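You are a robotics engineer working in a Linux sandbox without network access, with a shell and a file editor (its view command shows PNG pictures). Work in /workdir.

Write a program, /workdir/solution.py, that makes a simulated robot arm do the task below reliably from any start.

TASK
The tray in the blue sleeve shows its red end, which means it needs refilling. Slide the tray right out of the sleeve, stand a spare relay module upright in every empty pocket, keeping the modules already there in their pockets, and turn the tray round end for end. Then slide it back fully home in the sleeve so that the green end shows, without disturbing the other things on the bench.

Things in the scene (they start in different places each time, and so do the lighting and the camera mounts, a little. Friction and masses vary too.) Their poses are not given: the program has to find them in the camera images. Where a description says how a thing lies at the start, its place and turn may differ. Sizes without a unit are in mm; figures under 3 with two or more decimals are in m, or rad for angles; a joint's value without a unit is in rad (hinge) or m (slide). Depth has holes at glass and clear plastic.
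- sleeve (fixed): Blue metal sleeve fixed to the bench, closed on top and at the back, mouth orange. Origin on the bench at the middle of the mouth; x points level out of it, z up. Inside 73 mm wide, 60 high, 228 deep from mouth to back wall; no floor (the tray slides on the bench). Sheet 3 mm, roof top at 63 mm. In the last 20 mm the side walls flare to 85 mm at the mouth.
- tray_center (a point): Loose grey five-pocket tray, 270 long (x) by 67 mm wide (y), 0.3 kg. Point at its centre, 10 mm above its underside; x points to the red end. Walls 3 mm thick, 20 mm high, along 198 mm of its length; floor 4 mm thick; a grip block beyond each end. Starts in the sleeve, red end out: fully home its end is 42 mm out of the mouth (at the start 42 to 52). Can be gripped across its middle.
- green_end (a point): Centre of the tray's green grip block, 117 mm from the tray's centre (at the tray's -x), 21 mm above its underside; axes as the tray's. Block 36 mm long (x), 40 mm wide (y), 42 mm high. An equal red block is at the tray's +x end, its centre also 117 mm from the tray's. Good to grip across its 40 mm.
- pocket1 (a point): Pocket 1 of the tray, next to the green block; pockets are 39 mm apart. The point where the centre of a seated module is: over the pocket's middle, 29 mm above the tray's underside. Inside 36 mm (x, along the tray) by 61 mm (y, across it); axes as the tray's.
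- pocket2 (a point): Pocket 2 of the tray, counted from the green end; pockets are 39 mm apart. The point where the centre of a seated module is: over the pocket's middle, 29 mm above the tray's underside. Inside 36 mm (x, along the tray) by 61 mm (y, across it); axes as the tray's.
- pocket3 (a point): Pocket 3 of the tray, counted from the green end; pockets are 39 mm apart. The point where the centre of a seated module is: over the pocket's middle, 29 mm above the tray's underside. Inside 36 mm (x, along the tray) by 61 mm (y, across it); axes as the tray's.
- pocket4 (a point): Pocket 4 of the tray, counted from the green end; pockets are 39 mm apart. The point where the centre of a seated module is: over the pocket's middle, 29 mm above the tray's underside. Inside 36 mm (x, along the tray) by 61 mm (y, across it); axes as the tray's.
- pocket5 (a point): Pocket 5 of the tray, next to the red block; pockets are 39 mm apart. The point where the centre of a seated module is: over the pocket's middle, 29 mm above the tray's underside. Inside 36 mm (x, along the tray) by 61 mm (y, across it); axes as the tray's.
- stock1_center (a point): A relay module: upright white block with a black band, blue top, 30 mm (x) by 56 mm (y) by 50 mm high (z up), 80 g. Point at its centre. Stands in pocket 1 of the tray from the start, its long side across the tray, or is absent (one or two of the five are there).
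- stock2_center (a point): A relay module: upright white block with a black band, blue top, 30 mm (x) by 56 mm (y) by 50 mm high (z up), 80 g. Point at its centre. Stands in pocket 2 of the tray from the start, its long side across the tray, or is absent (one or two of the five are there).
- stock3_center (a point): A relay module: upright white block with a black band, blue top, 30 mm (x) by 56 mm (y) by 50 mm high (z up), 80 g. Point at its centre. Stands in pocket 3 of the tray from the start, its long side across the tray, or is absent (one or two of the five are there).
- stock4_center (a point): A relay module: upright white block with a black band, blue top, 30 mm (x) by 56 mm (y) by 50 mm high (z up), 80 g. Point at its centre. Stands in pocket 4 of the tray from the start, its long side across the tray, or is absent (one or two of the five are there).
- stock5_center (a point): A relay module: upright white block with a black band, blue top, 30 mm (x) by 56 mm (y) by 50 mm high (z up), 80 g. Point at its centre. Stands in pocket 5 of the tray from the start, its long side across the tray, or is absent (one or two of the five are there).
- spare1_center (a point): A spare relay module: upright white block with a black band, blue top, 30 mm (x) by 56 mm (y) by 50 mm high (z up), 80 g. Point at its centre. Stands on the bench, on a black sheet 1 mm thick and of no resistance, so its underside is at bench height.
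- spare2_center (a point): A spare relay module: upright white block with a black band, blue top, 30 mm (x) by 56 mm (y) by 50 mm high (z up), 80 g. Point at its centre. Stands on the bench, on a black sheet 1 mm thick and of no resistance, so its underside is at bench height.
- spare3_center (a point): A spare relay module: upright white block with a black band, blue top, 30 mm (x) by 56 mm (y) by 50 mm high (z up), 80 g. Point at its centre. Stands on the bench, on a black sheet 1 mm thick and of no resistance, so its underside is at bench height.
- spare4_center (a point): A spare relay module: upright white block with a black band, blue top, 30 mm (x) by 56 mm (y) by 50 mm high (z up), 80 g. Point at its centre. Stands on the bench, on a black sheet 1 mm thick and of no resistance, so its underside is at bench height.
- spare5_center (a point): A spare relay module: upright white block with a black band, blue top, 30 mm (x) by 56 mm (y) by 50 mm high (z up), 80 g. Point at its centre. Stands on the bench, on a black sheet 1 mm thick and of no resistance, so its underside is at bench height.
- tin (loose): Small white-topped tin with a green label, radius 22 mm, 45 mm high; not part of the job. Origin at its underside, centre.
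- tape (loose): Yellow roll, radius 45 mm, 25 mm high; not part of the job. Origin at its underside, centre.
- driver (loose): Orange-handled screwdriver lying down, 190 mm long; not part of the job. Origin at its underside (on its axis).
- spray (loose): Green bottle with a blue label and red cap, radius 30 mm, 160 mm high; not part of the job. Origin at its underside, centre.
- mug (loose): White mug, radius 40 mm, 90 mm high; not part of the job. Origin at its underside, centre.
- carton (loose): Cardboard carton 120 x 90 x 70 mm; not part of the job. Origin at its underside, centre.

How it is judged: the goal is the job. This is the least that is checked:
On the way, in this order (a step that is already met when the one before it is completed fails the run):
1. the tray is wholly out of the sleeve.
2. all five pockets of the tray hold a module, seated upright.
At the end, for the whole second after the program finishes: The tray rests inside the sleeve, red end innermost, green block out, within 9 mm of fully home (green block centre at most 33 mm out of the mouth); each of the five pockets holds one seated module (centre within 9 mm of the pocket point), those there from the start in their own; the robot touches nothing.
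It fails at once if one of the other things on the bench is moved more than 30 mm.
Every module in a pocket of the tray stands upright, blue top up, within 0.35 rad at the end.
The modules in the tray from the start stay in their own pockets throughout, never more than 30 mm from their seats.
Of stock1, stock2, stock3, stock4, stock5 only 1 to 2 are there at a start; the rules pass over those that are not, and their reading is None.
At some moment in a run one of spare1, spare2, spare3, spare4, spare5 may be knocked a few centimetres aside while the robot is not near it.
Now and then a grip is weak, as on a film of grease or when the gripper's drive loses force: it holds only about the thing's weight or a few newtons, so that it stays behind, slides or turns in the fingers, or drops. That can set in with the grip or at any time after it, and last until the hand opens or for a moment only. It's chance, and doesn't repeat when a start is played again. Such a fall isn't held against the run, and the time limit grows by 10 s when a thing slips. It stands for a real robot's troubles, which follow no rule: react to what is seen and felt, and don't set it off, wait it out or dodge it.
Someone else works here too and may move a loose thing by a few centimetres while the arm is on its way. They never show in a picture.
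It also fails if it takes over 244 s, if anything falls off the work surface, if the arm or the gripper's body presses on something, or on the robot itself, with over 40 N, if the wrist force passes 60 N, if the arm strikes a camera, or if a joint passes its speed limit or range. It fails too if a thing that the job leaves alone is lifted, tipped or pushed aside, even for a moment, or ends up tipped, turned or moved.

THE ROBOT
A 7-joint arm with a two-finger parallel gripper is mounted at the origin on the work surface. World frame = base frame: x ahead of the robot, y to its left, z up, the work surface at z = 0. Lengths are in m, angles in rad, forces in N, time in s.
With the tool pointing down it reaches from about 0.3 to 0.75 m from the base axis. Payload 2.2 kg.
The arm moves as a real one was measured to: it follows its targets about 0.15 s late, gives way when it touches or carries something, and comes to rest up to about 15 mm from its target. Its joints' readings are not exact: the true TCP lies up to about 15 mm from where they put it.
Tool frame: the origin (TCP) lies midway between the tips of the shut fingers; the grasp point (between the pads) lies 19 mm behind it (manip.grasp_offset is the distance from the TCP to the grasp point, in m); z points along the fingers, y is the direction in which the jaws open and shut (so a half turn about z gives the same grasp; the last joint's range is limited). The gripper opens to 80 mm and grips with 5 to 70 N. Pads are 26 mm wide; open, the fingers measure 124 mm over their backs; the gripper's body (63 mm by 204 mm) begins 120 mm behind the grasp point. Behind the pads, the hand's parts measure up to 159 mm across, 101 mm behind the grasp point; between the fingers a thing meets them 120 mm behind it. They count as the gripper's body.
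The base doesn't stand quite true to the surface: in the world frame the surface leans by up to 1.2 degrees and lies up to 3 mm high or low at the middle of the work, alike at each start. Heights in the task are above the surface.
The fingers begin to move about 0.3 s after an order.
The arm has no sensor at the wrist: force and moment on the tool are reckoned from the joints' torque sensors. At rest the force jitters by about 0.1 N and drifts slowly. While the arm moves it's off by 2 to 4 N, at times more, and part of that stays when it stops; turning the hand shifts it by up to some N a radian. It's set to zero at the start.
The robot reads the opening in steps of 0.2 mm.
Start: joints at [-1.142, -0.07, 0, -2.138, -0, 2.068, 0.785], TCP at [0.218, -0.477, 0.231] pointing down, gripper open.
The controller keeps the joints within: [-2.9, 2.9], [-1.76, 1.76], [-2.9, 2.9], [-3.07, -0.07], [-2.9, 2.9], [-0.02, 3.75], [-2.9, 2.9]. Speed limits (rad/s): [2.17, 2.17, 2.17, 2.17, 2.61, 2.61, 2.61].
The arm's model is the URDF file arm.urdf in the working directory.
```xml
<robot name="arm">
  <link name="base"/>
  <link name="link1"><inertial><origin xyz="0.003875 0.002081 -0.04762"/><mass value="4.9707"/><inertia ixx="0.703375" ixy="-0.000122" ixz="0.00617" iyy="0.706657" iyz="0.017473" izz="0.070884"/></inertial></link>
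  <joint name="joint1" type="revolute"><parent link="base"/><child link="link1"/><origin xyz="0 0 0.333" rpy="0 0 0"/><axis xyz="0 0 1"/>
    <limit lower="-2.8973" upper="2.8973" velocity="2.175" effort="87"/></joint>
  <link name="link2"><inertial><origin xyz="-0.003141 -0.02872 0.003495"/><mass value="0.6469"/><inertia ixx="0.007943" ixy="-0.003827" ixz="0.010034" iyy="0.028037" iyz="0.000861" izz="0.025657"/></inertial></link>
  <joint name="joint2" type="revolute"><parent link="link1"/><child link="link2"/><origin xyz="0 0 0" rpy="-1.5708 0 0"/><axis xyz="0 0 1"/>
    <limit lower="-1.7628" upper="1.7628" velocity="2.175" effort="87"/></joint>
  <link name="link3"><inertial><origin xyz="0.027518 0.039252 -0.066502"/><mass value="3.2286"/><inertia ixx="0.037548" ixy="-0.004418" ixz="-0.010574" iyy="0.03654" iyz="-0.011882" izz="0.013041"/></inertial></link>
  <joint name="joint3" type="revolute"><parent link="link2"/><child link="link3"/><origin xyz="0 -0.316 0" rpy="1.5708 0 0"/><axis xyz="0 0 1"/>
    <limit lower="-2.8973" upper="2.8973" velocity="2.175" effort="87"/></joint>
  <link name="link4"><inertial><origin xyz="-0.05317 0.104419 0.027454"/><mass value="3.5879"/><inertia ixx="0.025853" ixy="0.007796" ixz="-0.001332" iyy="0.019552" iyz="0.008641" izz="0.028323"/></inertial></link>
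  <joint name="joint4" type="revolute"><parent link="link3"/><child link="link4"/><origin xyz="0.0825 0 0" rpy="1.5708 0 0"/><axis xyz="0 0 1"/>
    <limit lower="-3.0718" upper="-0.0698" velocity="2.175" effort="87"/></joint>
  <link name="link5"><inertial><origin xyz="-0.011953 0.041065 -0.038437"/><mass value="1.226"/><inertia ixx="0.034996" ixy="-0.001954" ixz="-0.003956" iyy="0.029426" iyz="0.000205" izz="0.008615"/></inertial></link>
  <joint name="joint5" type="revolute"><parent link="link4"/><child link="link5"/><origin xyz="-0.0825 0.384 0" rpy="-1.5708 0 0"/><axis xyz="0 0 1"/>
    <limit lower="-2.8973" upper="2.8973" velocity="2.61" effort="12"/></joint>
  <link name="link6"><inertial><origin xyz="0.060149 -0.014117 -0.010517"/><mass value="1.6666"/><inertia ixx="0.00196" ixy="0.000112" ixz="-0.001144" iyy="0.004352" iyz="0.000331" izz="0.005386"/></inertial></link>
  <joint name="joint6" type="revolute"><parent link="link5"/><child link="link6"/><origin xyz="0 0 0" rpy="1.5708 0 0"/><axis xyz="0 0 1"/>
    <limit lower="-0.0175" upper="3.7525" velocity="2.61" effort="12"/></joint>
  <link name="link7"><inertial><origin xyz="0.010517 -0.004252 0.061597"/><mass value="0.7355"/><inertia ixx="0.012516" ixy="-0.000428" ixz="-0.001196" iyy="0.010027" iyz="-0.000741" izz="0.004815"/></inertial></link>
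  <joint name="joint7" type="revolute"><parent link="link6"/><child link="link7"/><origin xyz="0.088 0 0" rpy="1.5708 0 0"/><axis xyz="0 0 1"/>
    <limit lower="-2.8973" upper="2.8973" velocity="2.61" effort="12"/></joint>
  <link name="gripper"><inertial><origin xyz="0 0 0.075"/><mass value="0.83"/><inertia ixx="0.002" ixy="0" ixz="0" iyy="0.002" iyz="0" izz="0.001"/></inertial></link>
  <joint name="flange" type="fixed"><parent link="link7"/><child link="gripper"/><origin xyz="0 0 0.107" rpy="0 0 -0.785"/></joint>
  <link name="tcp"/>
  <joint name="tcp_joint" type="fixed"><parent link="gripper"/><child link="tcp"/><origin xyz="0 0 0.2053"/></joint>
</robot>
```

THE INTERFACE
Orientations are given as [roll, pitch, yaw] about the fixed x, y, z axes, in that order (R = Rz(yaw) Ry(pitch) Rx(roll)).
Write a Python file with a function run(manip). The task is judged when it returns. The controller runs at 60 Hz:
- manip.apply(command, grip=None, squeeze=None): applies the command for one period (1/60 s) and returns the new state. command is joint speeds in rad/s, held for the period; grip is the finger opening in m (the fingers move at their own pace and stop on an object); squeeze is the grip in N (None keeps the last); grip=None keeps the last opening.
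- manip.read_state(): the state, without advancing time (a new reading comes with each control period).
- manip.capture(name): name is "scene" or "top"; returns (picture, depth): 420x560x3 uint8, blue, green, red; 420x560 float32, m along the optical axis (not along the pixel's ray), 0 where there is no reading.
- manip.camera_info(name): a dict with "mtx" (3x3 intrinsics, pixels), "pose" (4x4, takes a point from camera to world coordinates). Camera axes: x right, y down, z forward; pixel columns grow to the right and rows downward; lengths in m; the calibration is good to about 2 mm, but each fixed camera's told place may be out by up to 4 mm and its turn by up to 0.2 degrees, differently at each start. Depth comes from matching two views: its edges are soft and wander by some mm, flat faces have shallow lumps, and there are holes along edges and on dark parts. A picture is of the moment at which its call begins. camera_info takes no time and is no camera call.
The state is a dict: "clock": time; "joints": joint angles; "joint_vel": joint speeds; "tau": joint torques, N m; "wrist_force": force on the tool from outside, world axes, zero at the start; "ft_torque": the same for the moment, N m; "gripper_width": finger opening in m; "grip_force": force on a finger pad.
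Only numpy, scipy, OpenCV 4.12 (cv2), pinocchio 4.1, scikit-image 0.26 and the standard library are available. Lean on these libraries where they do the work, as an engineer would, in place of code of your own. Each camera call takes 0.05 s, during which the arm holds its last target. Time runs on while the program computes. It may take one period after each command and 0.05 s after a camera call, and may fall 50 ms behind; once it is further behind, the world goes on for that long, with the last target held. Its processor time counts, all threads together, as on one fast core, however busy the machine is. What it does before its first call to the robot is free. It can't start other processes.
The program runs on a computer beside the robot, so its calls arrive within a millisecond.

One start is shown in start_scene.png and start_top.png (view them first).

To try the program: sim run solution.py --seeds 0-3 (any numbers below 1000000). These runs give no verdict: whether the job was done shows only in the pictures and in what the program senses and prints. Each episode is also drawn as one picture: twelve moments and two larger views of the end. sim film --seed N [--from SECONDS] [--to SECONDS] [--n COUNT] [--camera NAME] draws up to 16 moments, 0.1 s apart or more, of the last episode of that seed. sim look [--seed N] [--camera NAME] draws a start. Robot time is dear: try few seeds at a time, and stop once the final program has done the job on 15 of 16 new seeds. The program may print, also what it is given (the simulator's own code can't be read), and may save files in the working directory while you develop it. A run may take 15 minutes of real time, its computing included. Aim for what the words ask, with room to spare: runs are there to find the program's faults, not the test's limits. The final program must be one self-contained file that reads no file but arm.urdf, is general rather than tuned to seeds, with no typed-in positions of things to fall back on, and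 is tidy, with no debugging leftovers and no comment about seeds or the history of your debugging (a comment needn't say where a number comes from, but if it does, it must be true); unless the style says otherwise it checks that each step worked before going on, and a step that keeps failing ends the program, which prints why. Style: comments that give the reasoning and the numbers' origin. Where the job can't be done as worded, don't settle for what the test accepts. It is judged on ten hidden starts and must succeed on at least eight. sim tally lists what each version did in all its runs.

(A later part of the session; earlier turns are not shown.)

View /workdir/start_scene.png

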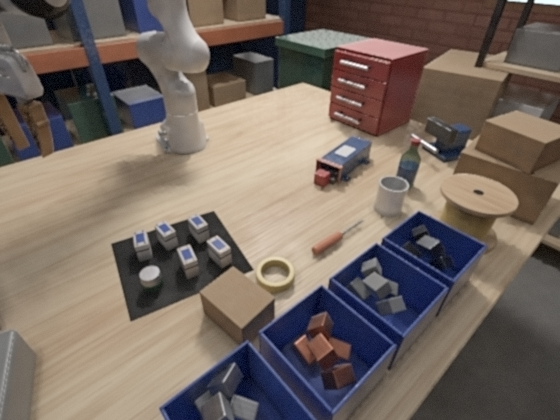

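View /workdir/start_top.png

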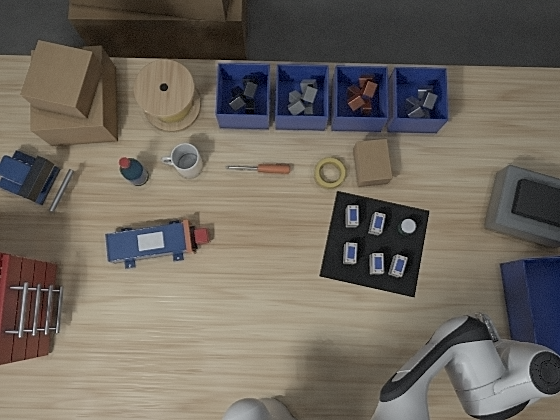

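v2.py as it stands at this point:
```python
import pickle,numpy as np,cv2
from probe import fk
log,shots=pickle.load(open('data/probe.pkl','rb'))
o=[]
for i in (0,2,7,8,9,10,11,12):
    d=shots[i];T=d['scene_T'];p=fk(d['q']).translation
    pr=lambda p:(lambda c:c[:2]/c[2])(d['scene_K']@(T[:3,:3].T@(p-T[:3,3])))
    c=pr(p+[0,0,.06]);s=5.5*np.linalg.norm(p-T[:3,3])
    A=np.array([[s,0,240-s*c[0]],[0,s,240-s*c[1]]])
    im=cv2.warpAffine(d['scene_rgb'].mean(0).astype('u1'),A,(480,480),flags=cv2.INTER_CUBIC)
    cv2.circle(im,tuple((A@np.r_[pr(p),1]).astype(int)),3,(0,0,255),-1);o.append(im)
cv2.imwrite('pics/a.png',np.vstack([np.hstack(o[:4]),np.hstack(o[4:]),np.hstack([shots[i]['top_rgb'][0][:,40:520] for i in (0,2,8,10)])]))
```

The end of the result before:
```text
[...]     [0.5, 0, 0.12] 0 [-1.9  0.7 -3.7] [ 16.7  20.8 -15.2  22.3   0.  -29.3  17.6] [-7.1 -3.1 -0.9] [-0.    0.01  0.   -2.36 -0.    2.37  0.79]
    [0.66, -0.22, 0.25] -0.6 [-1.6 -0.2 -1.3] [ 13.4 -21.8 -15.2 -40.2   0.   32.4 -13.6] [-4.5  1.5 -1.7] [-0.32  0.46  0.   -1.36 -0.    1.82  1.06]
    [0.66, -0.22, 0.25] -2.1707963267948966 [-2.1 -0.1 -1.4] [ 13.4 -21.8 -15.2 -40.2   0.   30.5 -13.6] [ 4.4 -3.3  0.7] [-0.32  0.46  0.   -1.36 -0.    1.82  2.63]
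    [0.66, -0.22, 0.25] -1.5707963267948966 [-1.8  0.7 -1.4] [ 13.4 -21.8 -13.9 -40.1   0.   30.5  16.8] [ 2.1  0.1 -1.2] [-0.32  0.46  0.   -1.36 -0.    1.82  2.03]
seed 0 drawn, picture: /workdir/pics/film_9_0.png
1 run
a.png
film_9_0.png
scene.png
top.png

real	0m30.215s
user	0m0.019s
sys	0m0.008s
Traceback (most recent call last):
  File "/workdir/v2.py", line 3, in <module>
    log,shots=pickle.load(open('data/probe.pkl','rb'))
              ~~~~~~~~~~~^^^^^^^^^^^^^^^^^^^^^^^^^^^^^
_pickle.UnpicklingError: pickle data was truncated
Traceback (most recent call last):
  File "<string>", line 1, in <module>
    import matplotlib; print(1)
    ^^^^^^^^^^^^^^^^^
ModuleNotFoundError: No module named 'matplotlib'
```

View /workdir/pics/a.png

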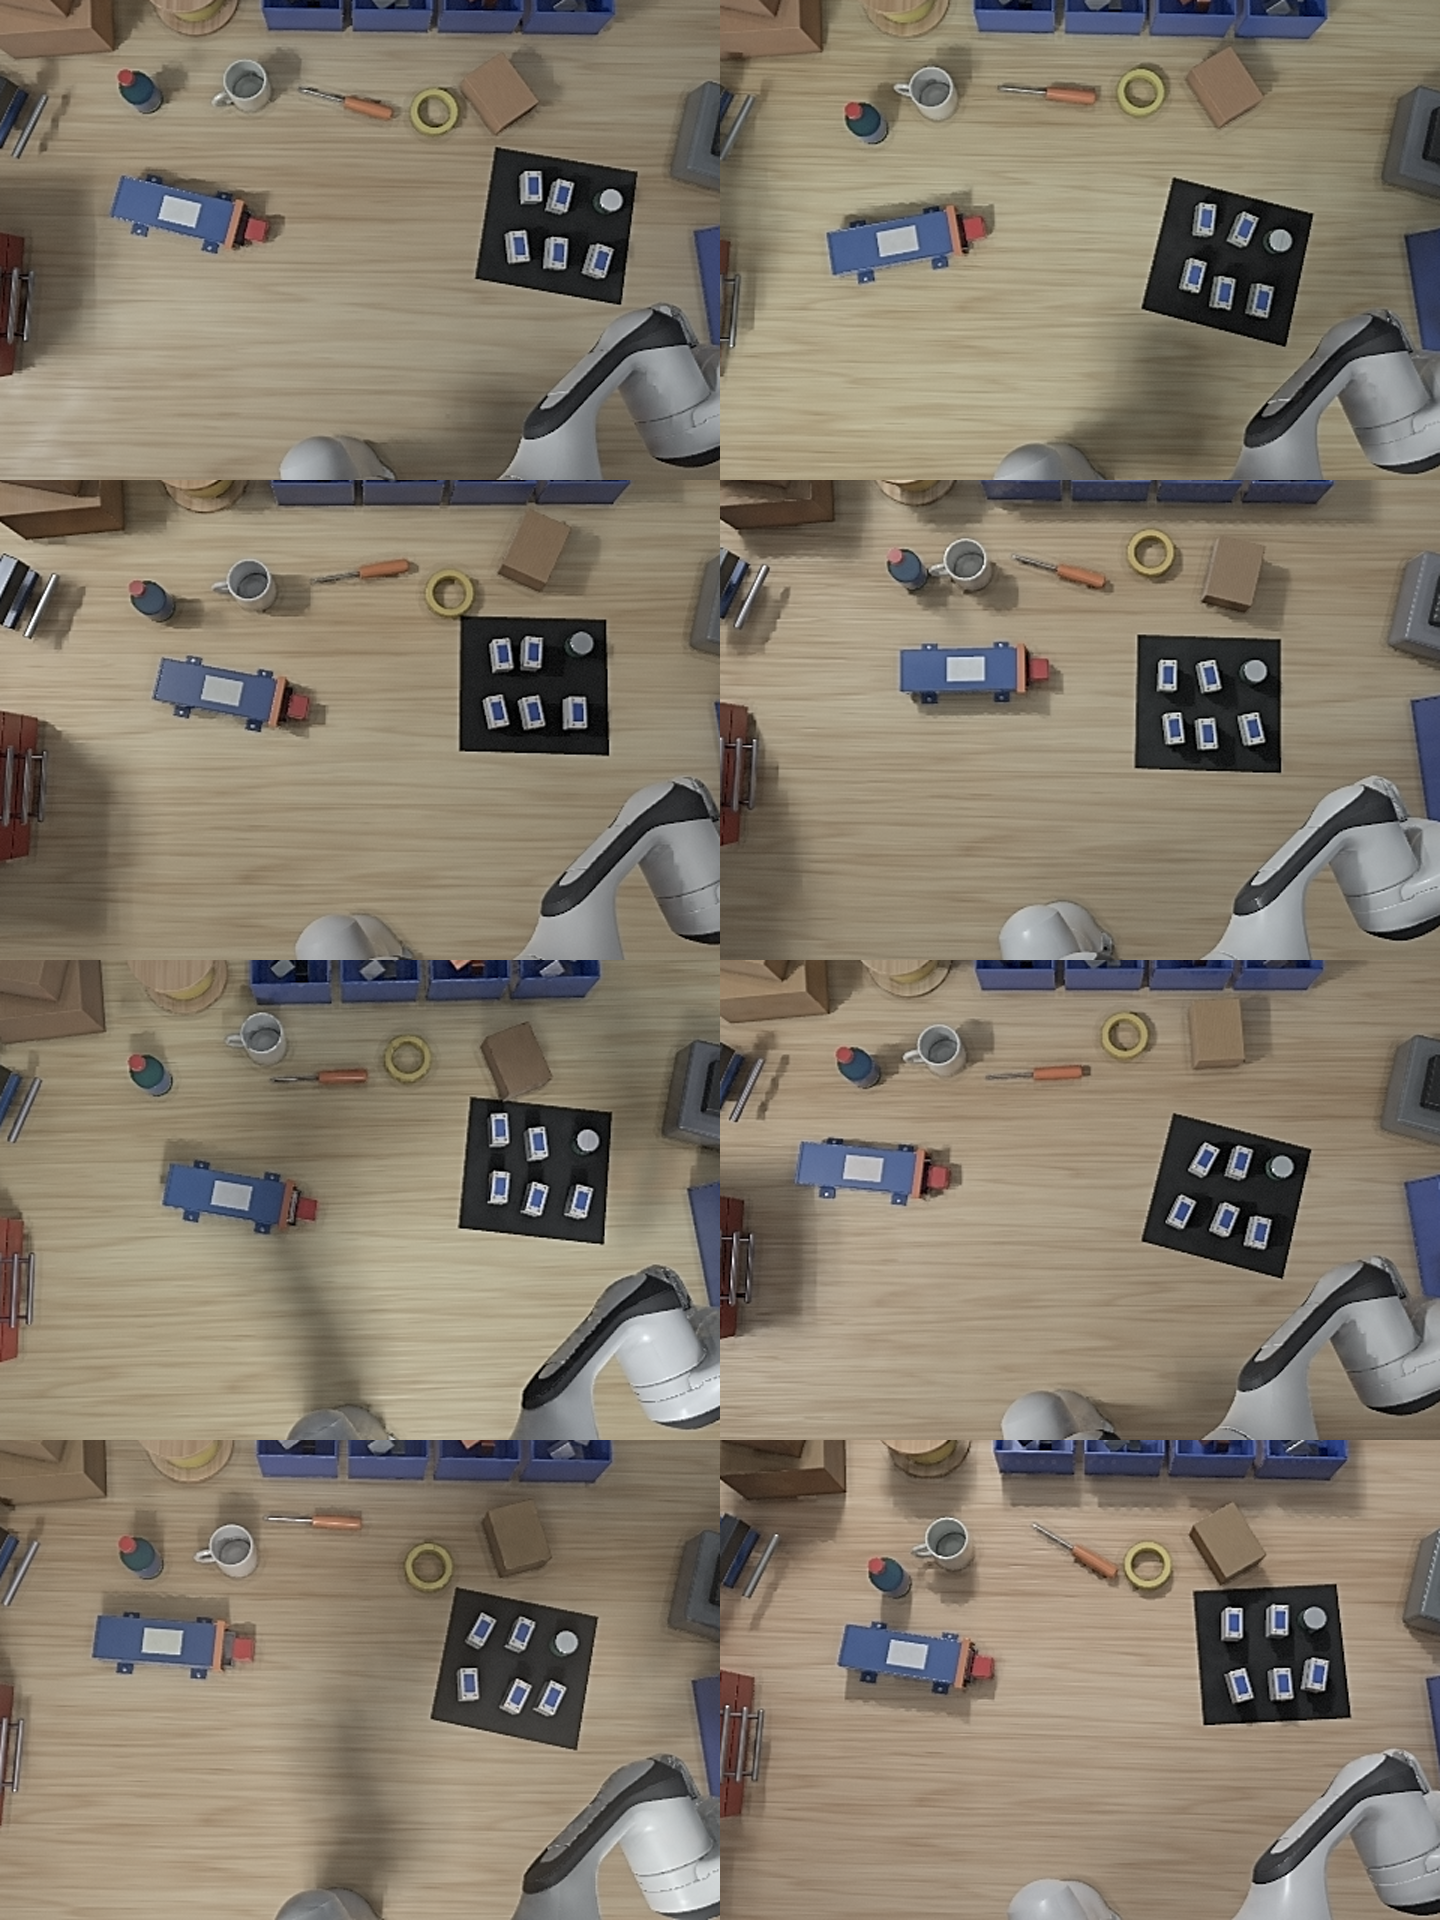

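```bash
cd /workdir; ls -la data/probe.pkl; cat > rec.py <<'E'
import pickle
u=pickle._Unpickler(open('data/probe.pkl','rb'))
try:u.load()
except Exception as e:print(repr(e))
v=list(u.memo.values())
log=v[0];shots=[x for x in v if isinstance(x,dict) and 'scene_T' in x]
if not shots: print([len(s) for s in u.metastack])
print(len(log),len(shots))
pickle.dump((log,shots),open('data/probe2.pkl','wb'))
E
python3 rec.py; sim film --seed 0 --from 26 --to 34.5 --n 4 --camera scene
cat > idn.py <<'E'
import pickle,numpy as np
np.set_printoptions(linewidth=200,suppress=True,precision=2)
log,_=pickle.load(open('data/probe2.pkl','rb'))
qt=np.array([l[0] for l in log]);q=np.array([l[1]['joints'] for l in log])
for i in range(0,360,6):print(i,(qt[i]-q[i])*1e3,log[i][1]['joint_vel'],log[i][1]['wrist_force'])
print([round(l[1]['gripper_width']*1e3,1) for l in log[860:940]])
E
python3 idn.py
```

```text
-rw-r--r-- 1 agent agent 67108864 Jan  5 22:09 data/probe.pkl
EOFError()
1842 6
picture: /workdir/pics/part_0_0.png
0 [-0.    1.07 -0.02  2.77 -0.    0.11 -0.  ] [-0. -0. -0.  0. -0.  0. -0.] [ 0.07 -0.02 -0.04]
6 [ 0.66  1.23 -0.01  2.71  0.    0.34  1.16] [ 0. -0.  0. -0. -0. -0.  0.] [ 0.13 -0.12  0.08]
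12 [ 4.86  2.28 -0.01  2.31  0.    1.79  8.61] [ 0. -0. -0. -0.  0.  0.  0.] [-0.07 -0.17  0.02]
18 [14.91  4.84 -0.58  1.36  0.    5.32 26.76] [ 0.01 -0.    0.01 -0.   -0.   -0.    0.  ] [-1.14 -1.34  0.44]
24 [28.74  9.26 -2.15  0.5   0.   11.45 53.87] [ 0.07 -0.    0.02 -0.02 -0.    0.    0.12] [-1.19 -1.48 -0.38]
30 [42.69 14.99 -4.64  0.08  0.   20.35 79.83] [ 0.17  0.02  0.03 -0.02 -0.   -0.    0.28] [-2.37 -0.56 -1.07]
36 [ 55.56  19.74  -7.87  -1.39  -0.    31.97 103.72] [ 0.25  0.05  0.03 -0.01  0.    0.    0.43] [-1.79 -0.83 -0.29]
42 [ 67.1   22.58 -11.11  -3.95  -0.    43.33 125.32] [ 0.33  0.09  0.03 -0.02 -0.    0.07  0.57] [-0.94  1.03 -2.23]
48 [ 76.88  23.68 -13.97  -6.07  -0.    48.97 143.82] [ 0.4   0.12  0.03 -0.03 -0.    0.13  0.7 ] [-1.3   0.83  0.99]
54 [ 84.12  23.62 -16.41  -7.67  -0.    51.9  157.88] [ 0.46  0.13  0.02 -0.04  0.    0.16  0.8 ] [-0.53 -1.3  -0.54]
60 [ 88.17  22.99 -18.42  -8.88  -0.    53.56 166.35] [ 0.5   0.14  0.02 -0.04  0.    0.17  0.87] [-0.7  -0.71 -0.19]
66 [ 88.73  22.09 -19.84  -9.7   -0.01  54.27 168.68] [ 0.52  0.14  0.01 -0.04  0.    0.17  0.91] [-0.8  -0.38 -1.24]
72 [ 85.84  20.87 -20.52 -10.01  -0.01  53.97 164.8 ] [ 0.52  0.14  0.   -0.04 -0.    0.17  0.92] [ 1.83 -0.82 -1.05]
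78 [ 80.03  19.21 -20.76  -9.83  -0.01  52.59 154.95] [ 0.5   0.13 -0.   -0.05 -0.    0.17  0.89] [ 0.28  0.82 -1.74]
84 [ 71.85  17.07 -20.8   -9.24  -0.01  50.2  139.76] [ 0.45  0.11 -0.   -0.04 -0.    0.15  0.82] [ 0.29 -0.06 -1.01]
90 [ 61.93  14.53 -20.8   -8.37  -0.01  46.99 120.18] [ 0.39  0.1   0.   -0.04 -0.    0.13  0.72] [ 0.77 -0.53  0.59]
96 [ 51.09  11.83 -20.8   -7.31  -0.01  43.24  97.63] [ 0.31  0.08  0.   -0.03 -0.    0.11  0.6 ] [ 2.58 -1.41 -0.13]
102 [ 40.26   9.15 -20.8   -6.2   -0.01  39.31  73.93] [ 0.23  0.06 -0.   -0.03  0.    0.08  0.46] [ 2.17 -0.23 -1.8 ]
108 [ 30.49   6.75 -20.8   -5.14  -0.01  35.58  51.29] [ 0.15  0.04 -0.   -0.02 -0.    0.05  0.32] [ 2.69 -1.09 -0.92]
114 [ 23.     4.9  -20.81  -4.32  -0.01  32.54  32.27] [ 0.07  0.02  0.   -0.01  0.    0.03  0.18] [ 2.59 -0.42 -1.45]
120 [ 19.18   3.96 -20.8   -3.86  -0.01  30.75  19.84] [ 0.02  0.   -0.   -0.   -0.    0.01  0.08] [ 1.37  0.52 -1.68]
126 [ 18.82   3.9  -20.2   -3.78  -0.01  30.23  15.23] [-0.   -0.   -0.01 -0.    0.    0.    0.02] [ 1.05  0.01 -2.53]
132 [ 18.82   3.9  -18.83  -3.78  -0.01  30.1   14.31] [ 0.   -0.   -0.01 -0.   -0.   -0.    0.  ] [ 0.78  0.49 -2.51]
138 [ 18.82   3.91 -18.38  -3.78  -0.01  30.07  13.92] [ 0.    0.   -0.    0.    0.   -0.    0.01] [ 0.52  0.67 -1.85]
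144 [ 18.81   3.9  -18.38  -3.78  -0.01  30.07  13.58] [ 0. -0. -0.  0. -0. -0.  0.] [ 0.48  0.58 -2.28]
150 [ 18.81   3.91 -18.38  -3.78  -0.01  30.07  13.44] [ 0. -0. -0.  0. -0.  0.  0.] [ 0.62  0.53 -2.24]
156 [ 18.81   3.91 -18.37  -3.78  -0.01  30.06  13.39] [-0.  0. -0.  0.  0. -0. -0.] [ 0.74  0.58 -2.2 ]
162 [ 18.81   3.91 -18.38  -3.78  -0.01  30.06  13.37] [-0.  0. -0. -0.  0. -0. -0.] [ 0.71  0.61 -2.28]
168 [ 18.81   3.9  -18.37  -3.78  -0.01  30.07  13.36] [-0.  0.  0. -0. -0.  0. -0.] [ 0.76  0.51 -2.21]
174 [ 18.81   3.9  -18.37  -3.78  -0.01  30.06  13.35] [ 0. -0. -0. -0.  0.  0. -0.] [ 0.78  0.56 -2.22]
180 [ 18.81   3.9  -18.38  -3.78  -0.01  30.07  13.35] [ 0.  0.  0. -0.  0.  0. -0.] [ 0.92  0.47 -2.21]
186 [ 19.51   3.83 -18.38  -3.98  -0.01  30.19  14.05] [-0. -0. -0.  0.  0.  0. -0.] [ 0.96  0.47 -2.24]
192 [ 23.83   3.35 -18.38  -5.26  -0.01  31.    18.34] [ 0.01  0.   -0.   -0.    0.   -0.    0.01] [ 0.57  0.58 -2.11]
198 [ 32.79   2.18 -18.38  -8.25  -0.01  32.95  27.33] [ 0.04  0.   -0.   -0.01  0.    0.    0.04] [ 0.6  -1.63 -3.  ]
204 [ 44.51   0.16 -18.37 -12.55  -0.01  35.74  39.52] [ 0.11  0.    0.   -0.02  0.    0.01  0.1 ] [ 1.24 -1.98 -2.24]
210 [ 56.68  -2.78 -18.38 -17.64  -0.01  38.75  52.79] [ 0.2  -0.   -0.   -0.04  0.    0.03  0.18] [ 2.57 -3.41 -0.15]
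216 [ 67.87  -6.62 -18.38 -23.33  -0.01  41.75  65.62] [ 0.29  0.    0.   -0.05  0.    0.04  0.27] [ 0.52 -0.57 -0.79]
222 [ 77.48 -11.25 -18.38 -29.4   -0.01  44.58  77.13] [ 0.38  0.    0.   -0.07 -0.    0.06  0.36] [ 0.92  0.28 -0.6 ]
228 [ 85.2  -16.53 -18.47 -35.58  -0.01  47.08  86.63] [ 0.45  0.    0.   -0.09 -0.    0.07  0.43] [ 2.67 -2.93 -0.79]
234 [ 90.76 -22.26 -18.89 -41.51  -0.01  49.07  93.52] [ 0.5   0.    0.01 -0.1   0.    0.08  0.49] [ 3.25 -1.78 -0.35]
240 [ 93.85 -28.2  -19.79 -46.9   -0.01  50.39  97.25] [ 0.54  0.    0.01 -0.11  0.    0.09  0.53] [ 0.09 -0.44 -1.34]
246 [ 94.07 -34.   -20.83 -51.37  -0.01  50.95  97.6 ] [ 0.56 -0.01  0.01 -0.12  0.    0.1   0.55] [ 2.19 -0.31 -0.94]
252 [ 91.04 -37.81 -21.41 -53.65  -0.01  50.88  94.63] [ 0.55 -0.03  0.01 -0.14  0.    0.09  0.55] [ 1.29 -1.46 -0.42]
258 [ 85.06 -38.44 -21.66 -53.1   -0.01  50.36  88.48] [ 0.53 -0.06  0.   -0.15  0.    0.09  0.53] [ 0.23 -1.06 -0.81]
264 [ 76.52 -36.67 -21.69 -50.17  -0.01  49.17  79.52] [ 0.48 -0.06 -0.   -0.15 -0.    0.09  0.49] [ 2.   -1.1  -0.54]
270 [ 66.19 -33.8  -21.69 -45.65  -0.01  47.08  68.35] [ 0.41 -0.07  0.   -0.13 -0.    0.08  0.42] [ 2.69 -1.4  -1.17]
276 [ 54.89 -30.77 -21.69 -40.37  -0.01  44.17  55.78] [ 0.33 -0.05  0.   -0.12 -0.    0.07  0.35] [ 3.05 -0.27 -0.98]
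282 [ 43.56 -27.97 -21.69 -35.03  -0.01  40.87  42.83] [ 0.24 -0.04  0.   -0.09 -0.    0.06  0.26] [ 1.34 -0.1  -1.36]
288 [ 33.26 -25.51 -21.69 -30.17  -0.01  37.64  30.72] [ 0.16 -0.03 -0.   -0.06  0.    0.04  0.17] [ 1.02 -1.24 -1.14]
294 [ 25.28 -23.47 -21.7  -26.23  -0.01  34.92  20.86] [ 0.08 -0.02  0.   -0.04 -0.    0.02  0.1 ] [ 1.34 -1.51  0.68]
300 [ 20.98 -22.03 -21.53 -23.71  -0.01  33.09  14.95] [ 0.02 -0.01 -0.   -0.02  0.    0.01  0.03] [ 2.67 -0.77 -2.21]
306 [ 20.27 -21.36 -20.53 -22.78  -0.01  32.29  13.67] [-0.   -0.   -0.02 -0.    0.    0.01 -0.  ] [ 1.81 -1.07 -1.43]
312 [ 20.27 -21.24 -19.04 -22.71  -0.01  32.05  13.67] [-0.    0.   -0.01  0.   -0.    0.   -0.  ] [ 2.3  -1.73 -1.67]
318 [ 20.27 -21.24 -18.58 -22.71  -0.01  31.98  13.67] [ 0.  0.  0. -0.  0.  0.  0.] [ 1.91 -1.23 -1.48]
324 [ 20.24 -21.24 -18.58 -22.71  -0.01  31.98  13.67] [ 0. -0.  0.  0. -0.  0. -0.] [ 2.05 -1.27 -1.7 ]
330 [ 20.25 -21.24 -18.58 -22.71  -0.01  31.97  13.67] [ 0. -0. -0. -0.  0.  0.  0.] [ 2.05 -1.19 -1.64]
336 [ 20.24 -21.24 -18.58 -22.71  -0.01  31.97  13.67] [-0. -0.  0.  0.  0.  0. -0.] [ 2.11 -1.26 -1.66]
342 [ 20.24 -21.24 -18.58 -22.71  -0.01  31.97  13.67] [-0. -0.  0. -0. -0.  0.  0.] [ 2.02 -1.2  -1.64]
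348 [ 20.24 -21.25 -18.58 -22.71  -0.01  31.97  13.67] [-0.  0.  0.  0. -0.  0. -0.] [ 2.05 -1.19 -1.74]
354 [ 20.25 -21.24 -18.58 -22.71  -0.01  31.97  13.67] [-0.  0. -0.  0.  0.  0.  0.] [ 2.08 -1.23 -1.7 ]
[80.0, 80.0, 80.0, 80.0, 80.0, 80.0, 80.0, 80.0, 80.0, 80.0, 80.0, 80.0, 80.0, 80.0, 80.0, 80.0, 80.0, 80.0, 80.0, 80.0, 80.0, 80.0, 79.6, 78.8, 77.8, 76.6, 75.2, 73.8, 72.3, 70.8, 69.2, 67.5, 66.0, 64.3, 62.7, 61.0, 59.5, 58.4, 57.7, 57.2, 56.9, 56.6, 56.5, 56.3, 56.2, 56.2, 56.2, 56.0, 56.0, 56.0, 56.0, 56.0, 56.0, 56.0, 56.0, 56.0, 56.0, 56.0, 56.0, 56.0, 56.0, 56.0, 56.0, 56.0, 56.0, 56.0, 56.0, 56.0, 56.0, 56.0, 56.0, 56.0, 56.0, 56.0, 56.0, 56.0, 56.0, 56.0, 56.0, 56.0]
```

View /workdir/pics/part_0_0.png

View /workdir/pics/film_9_0.png

```bash
cd /workdir; sed -i 's/probe.pkl/probe2.pkl/; s/(0,2,7,8,9,10,11,12)/(0,1,2,5)/; s/np.hstack(o\[4:\]),//; s/(0,2,8,10)/(0,1,2,5)/' v2.py; python3 v2.py
```

View /workdir/pics/a.png

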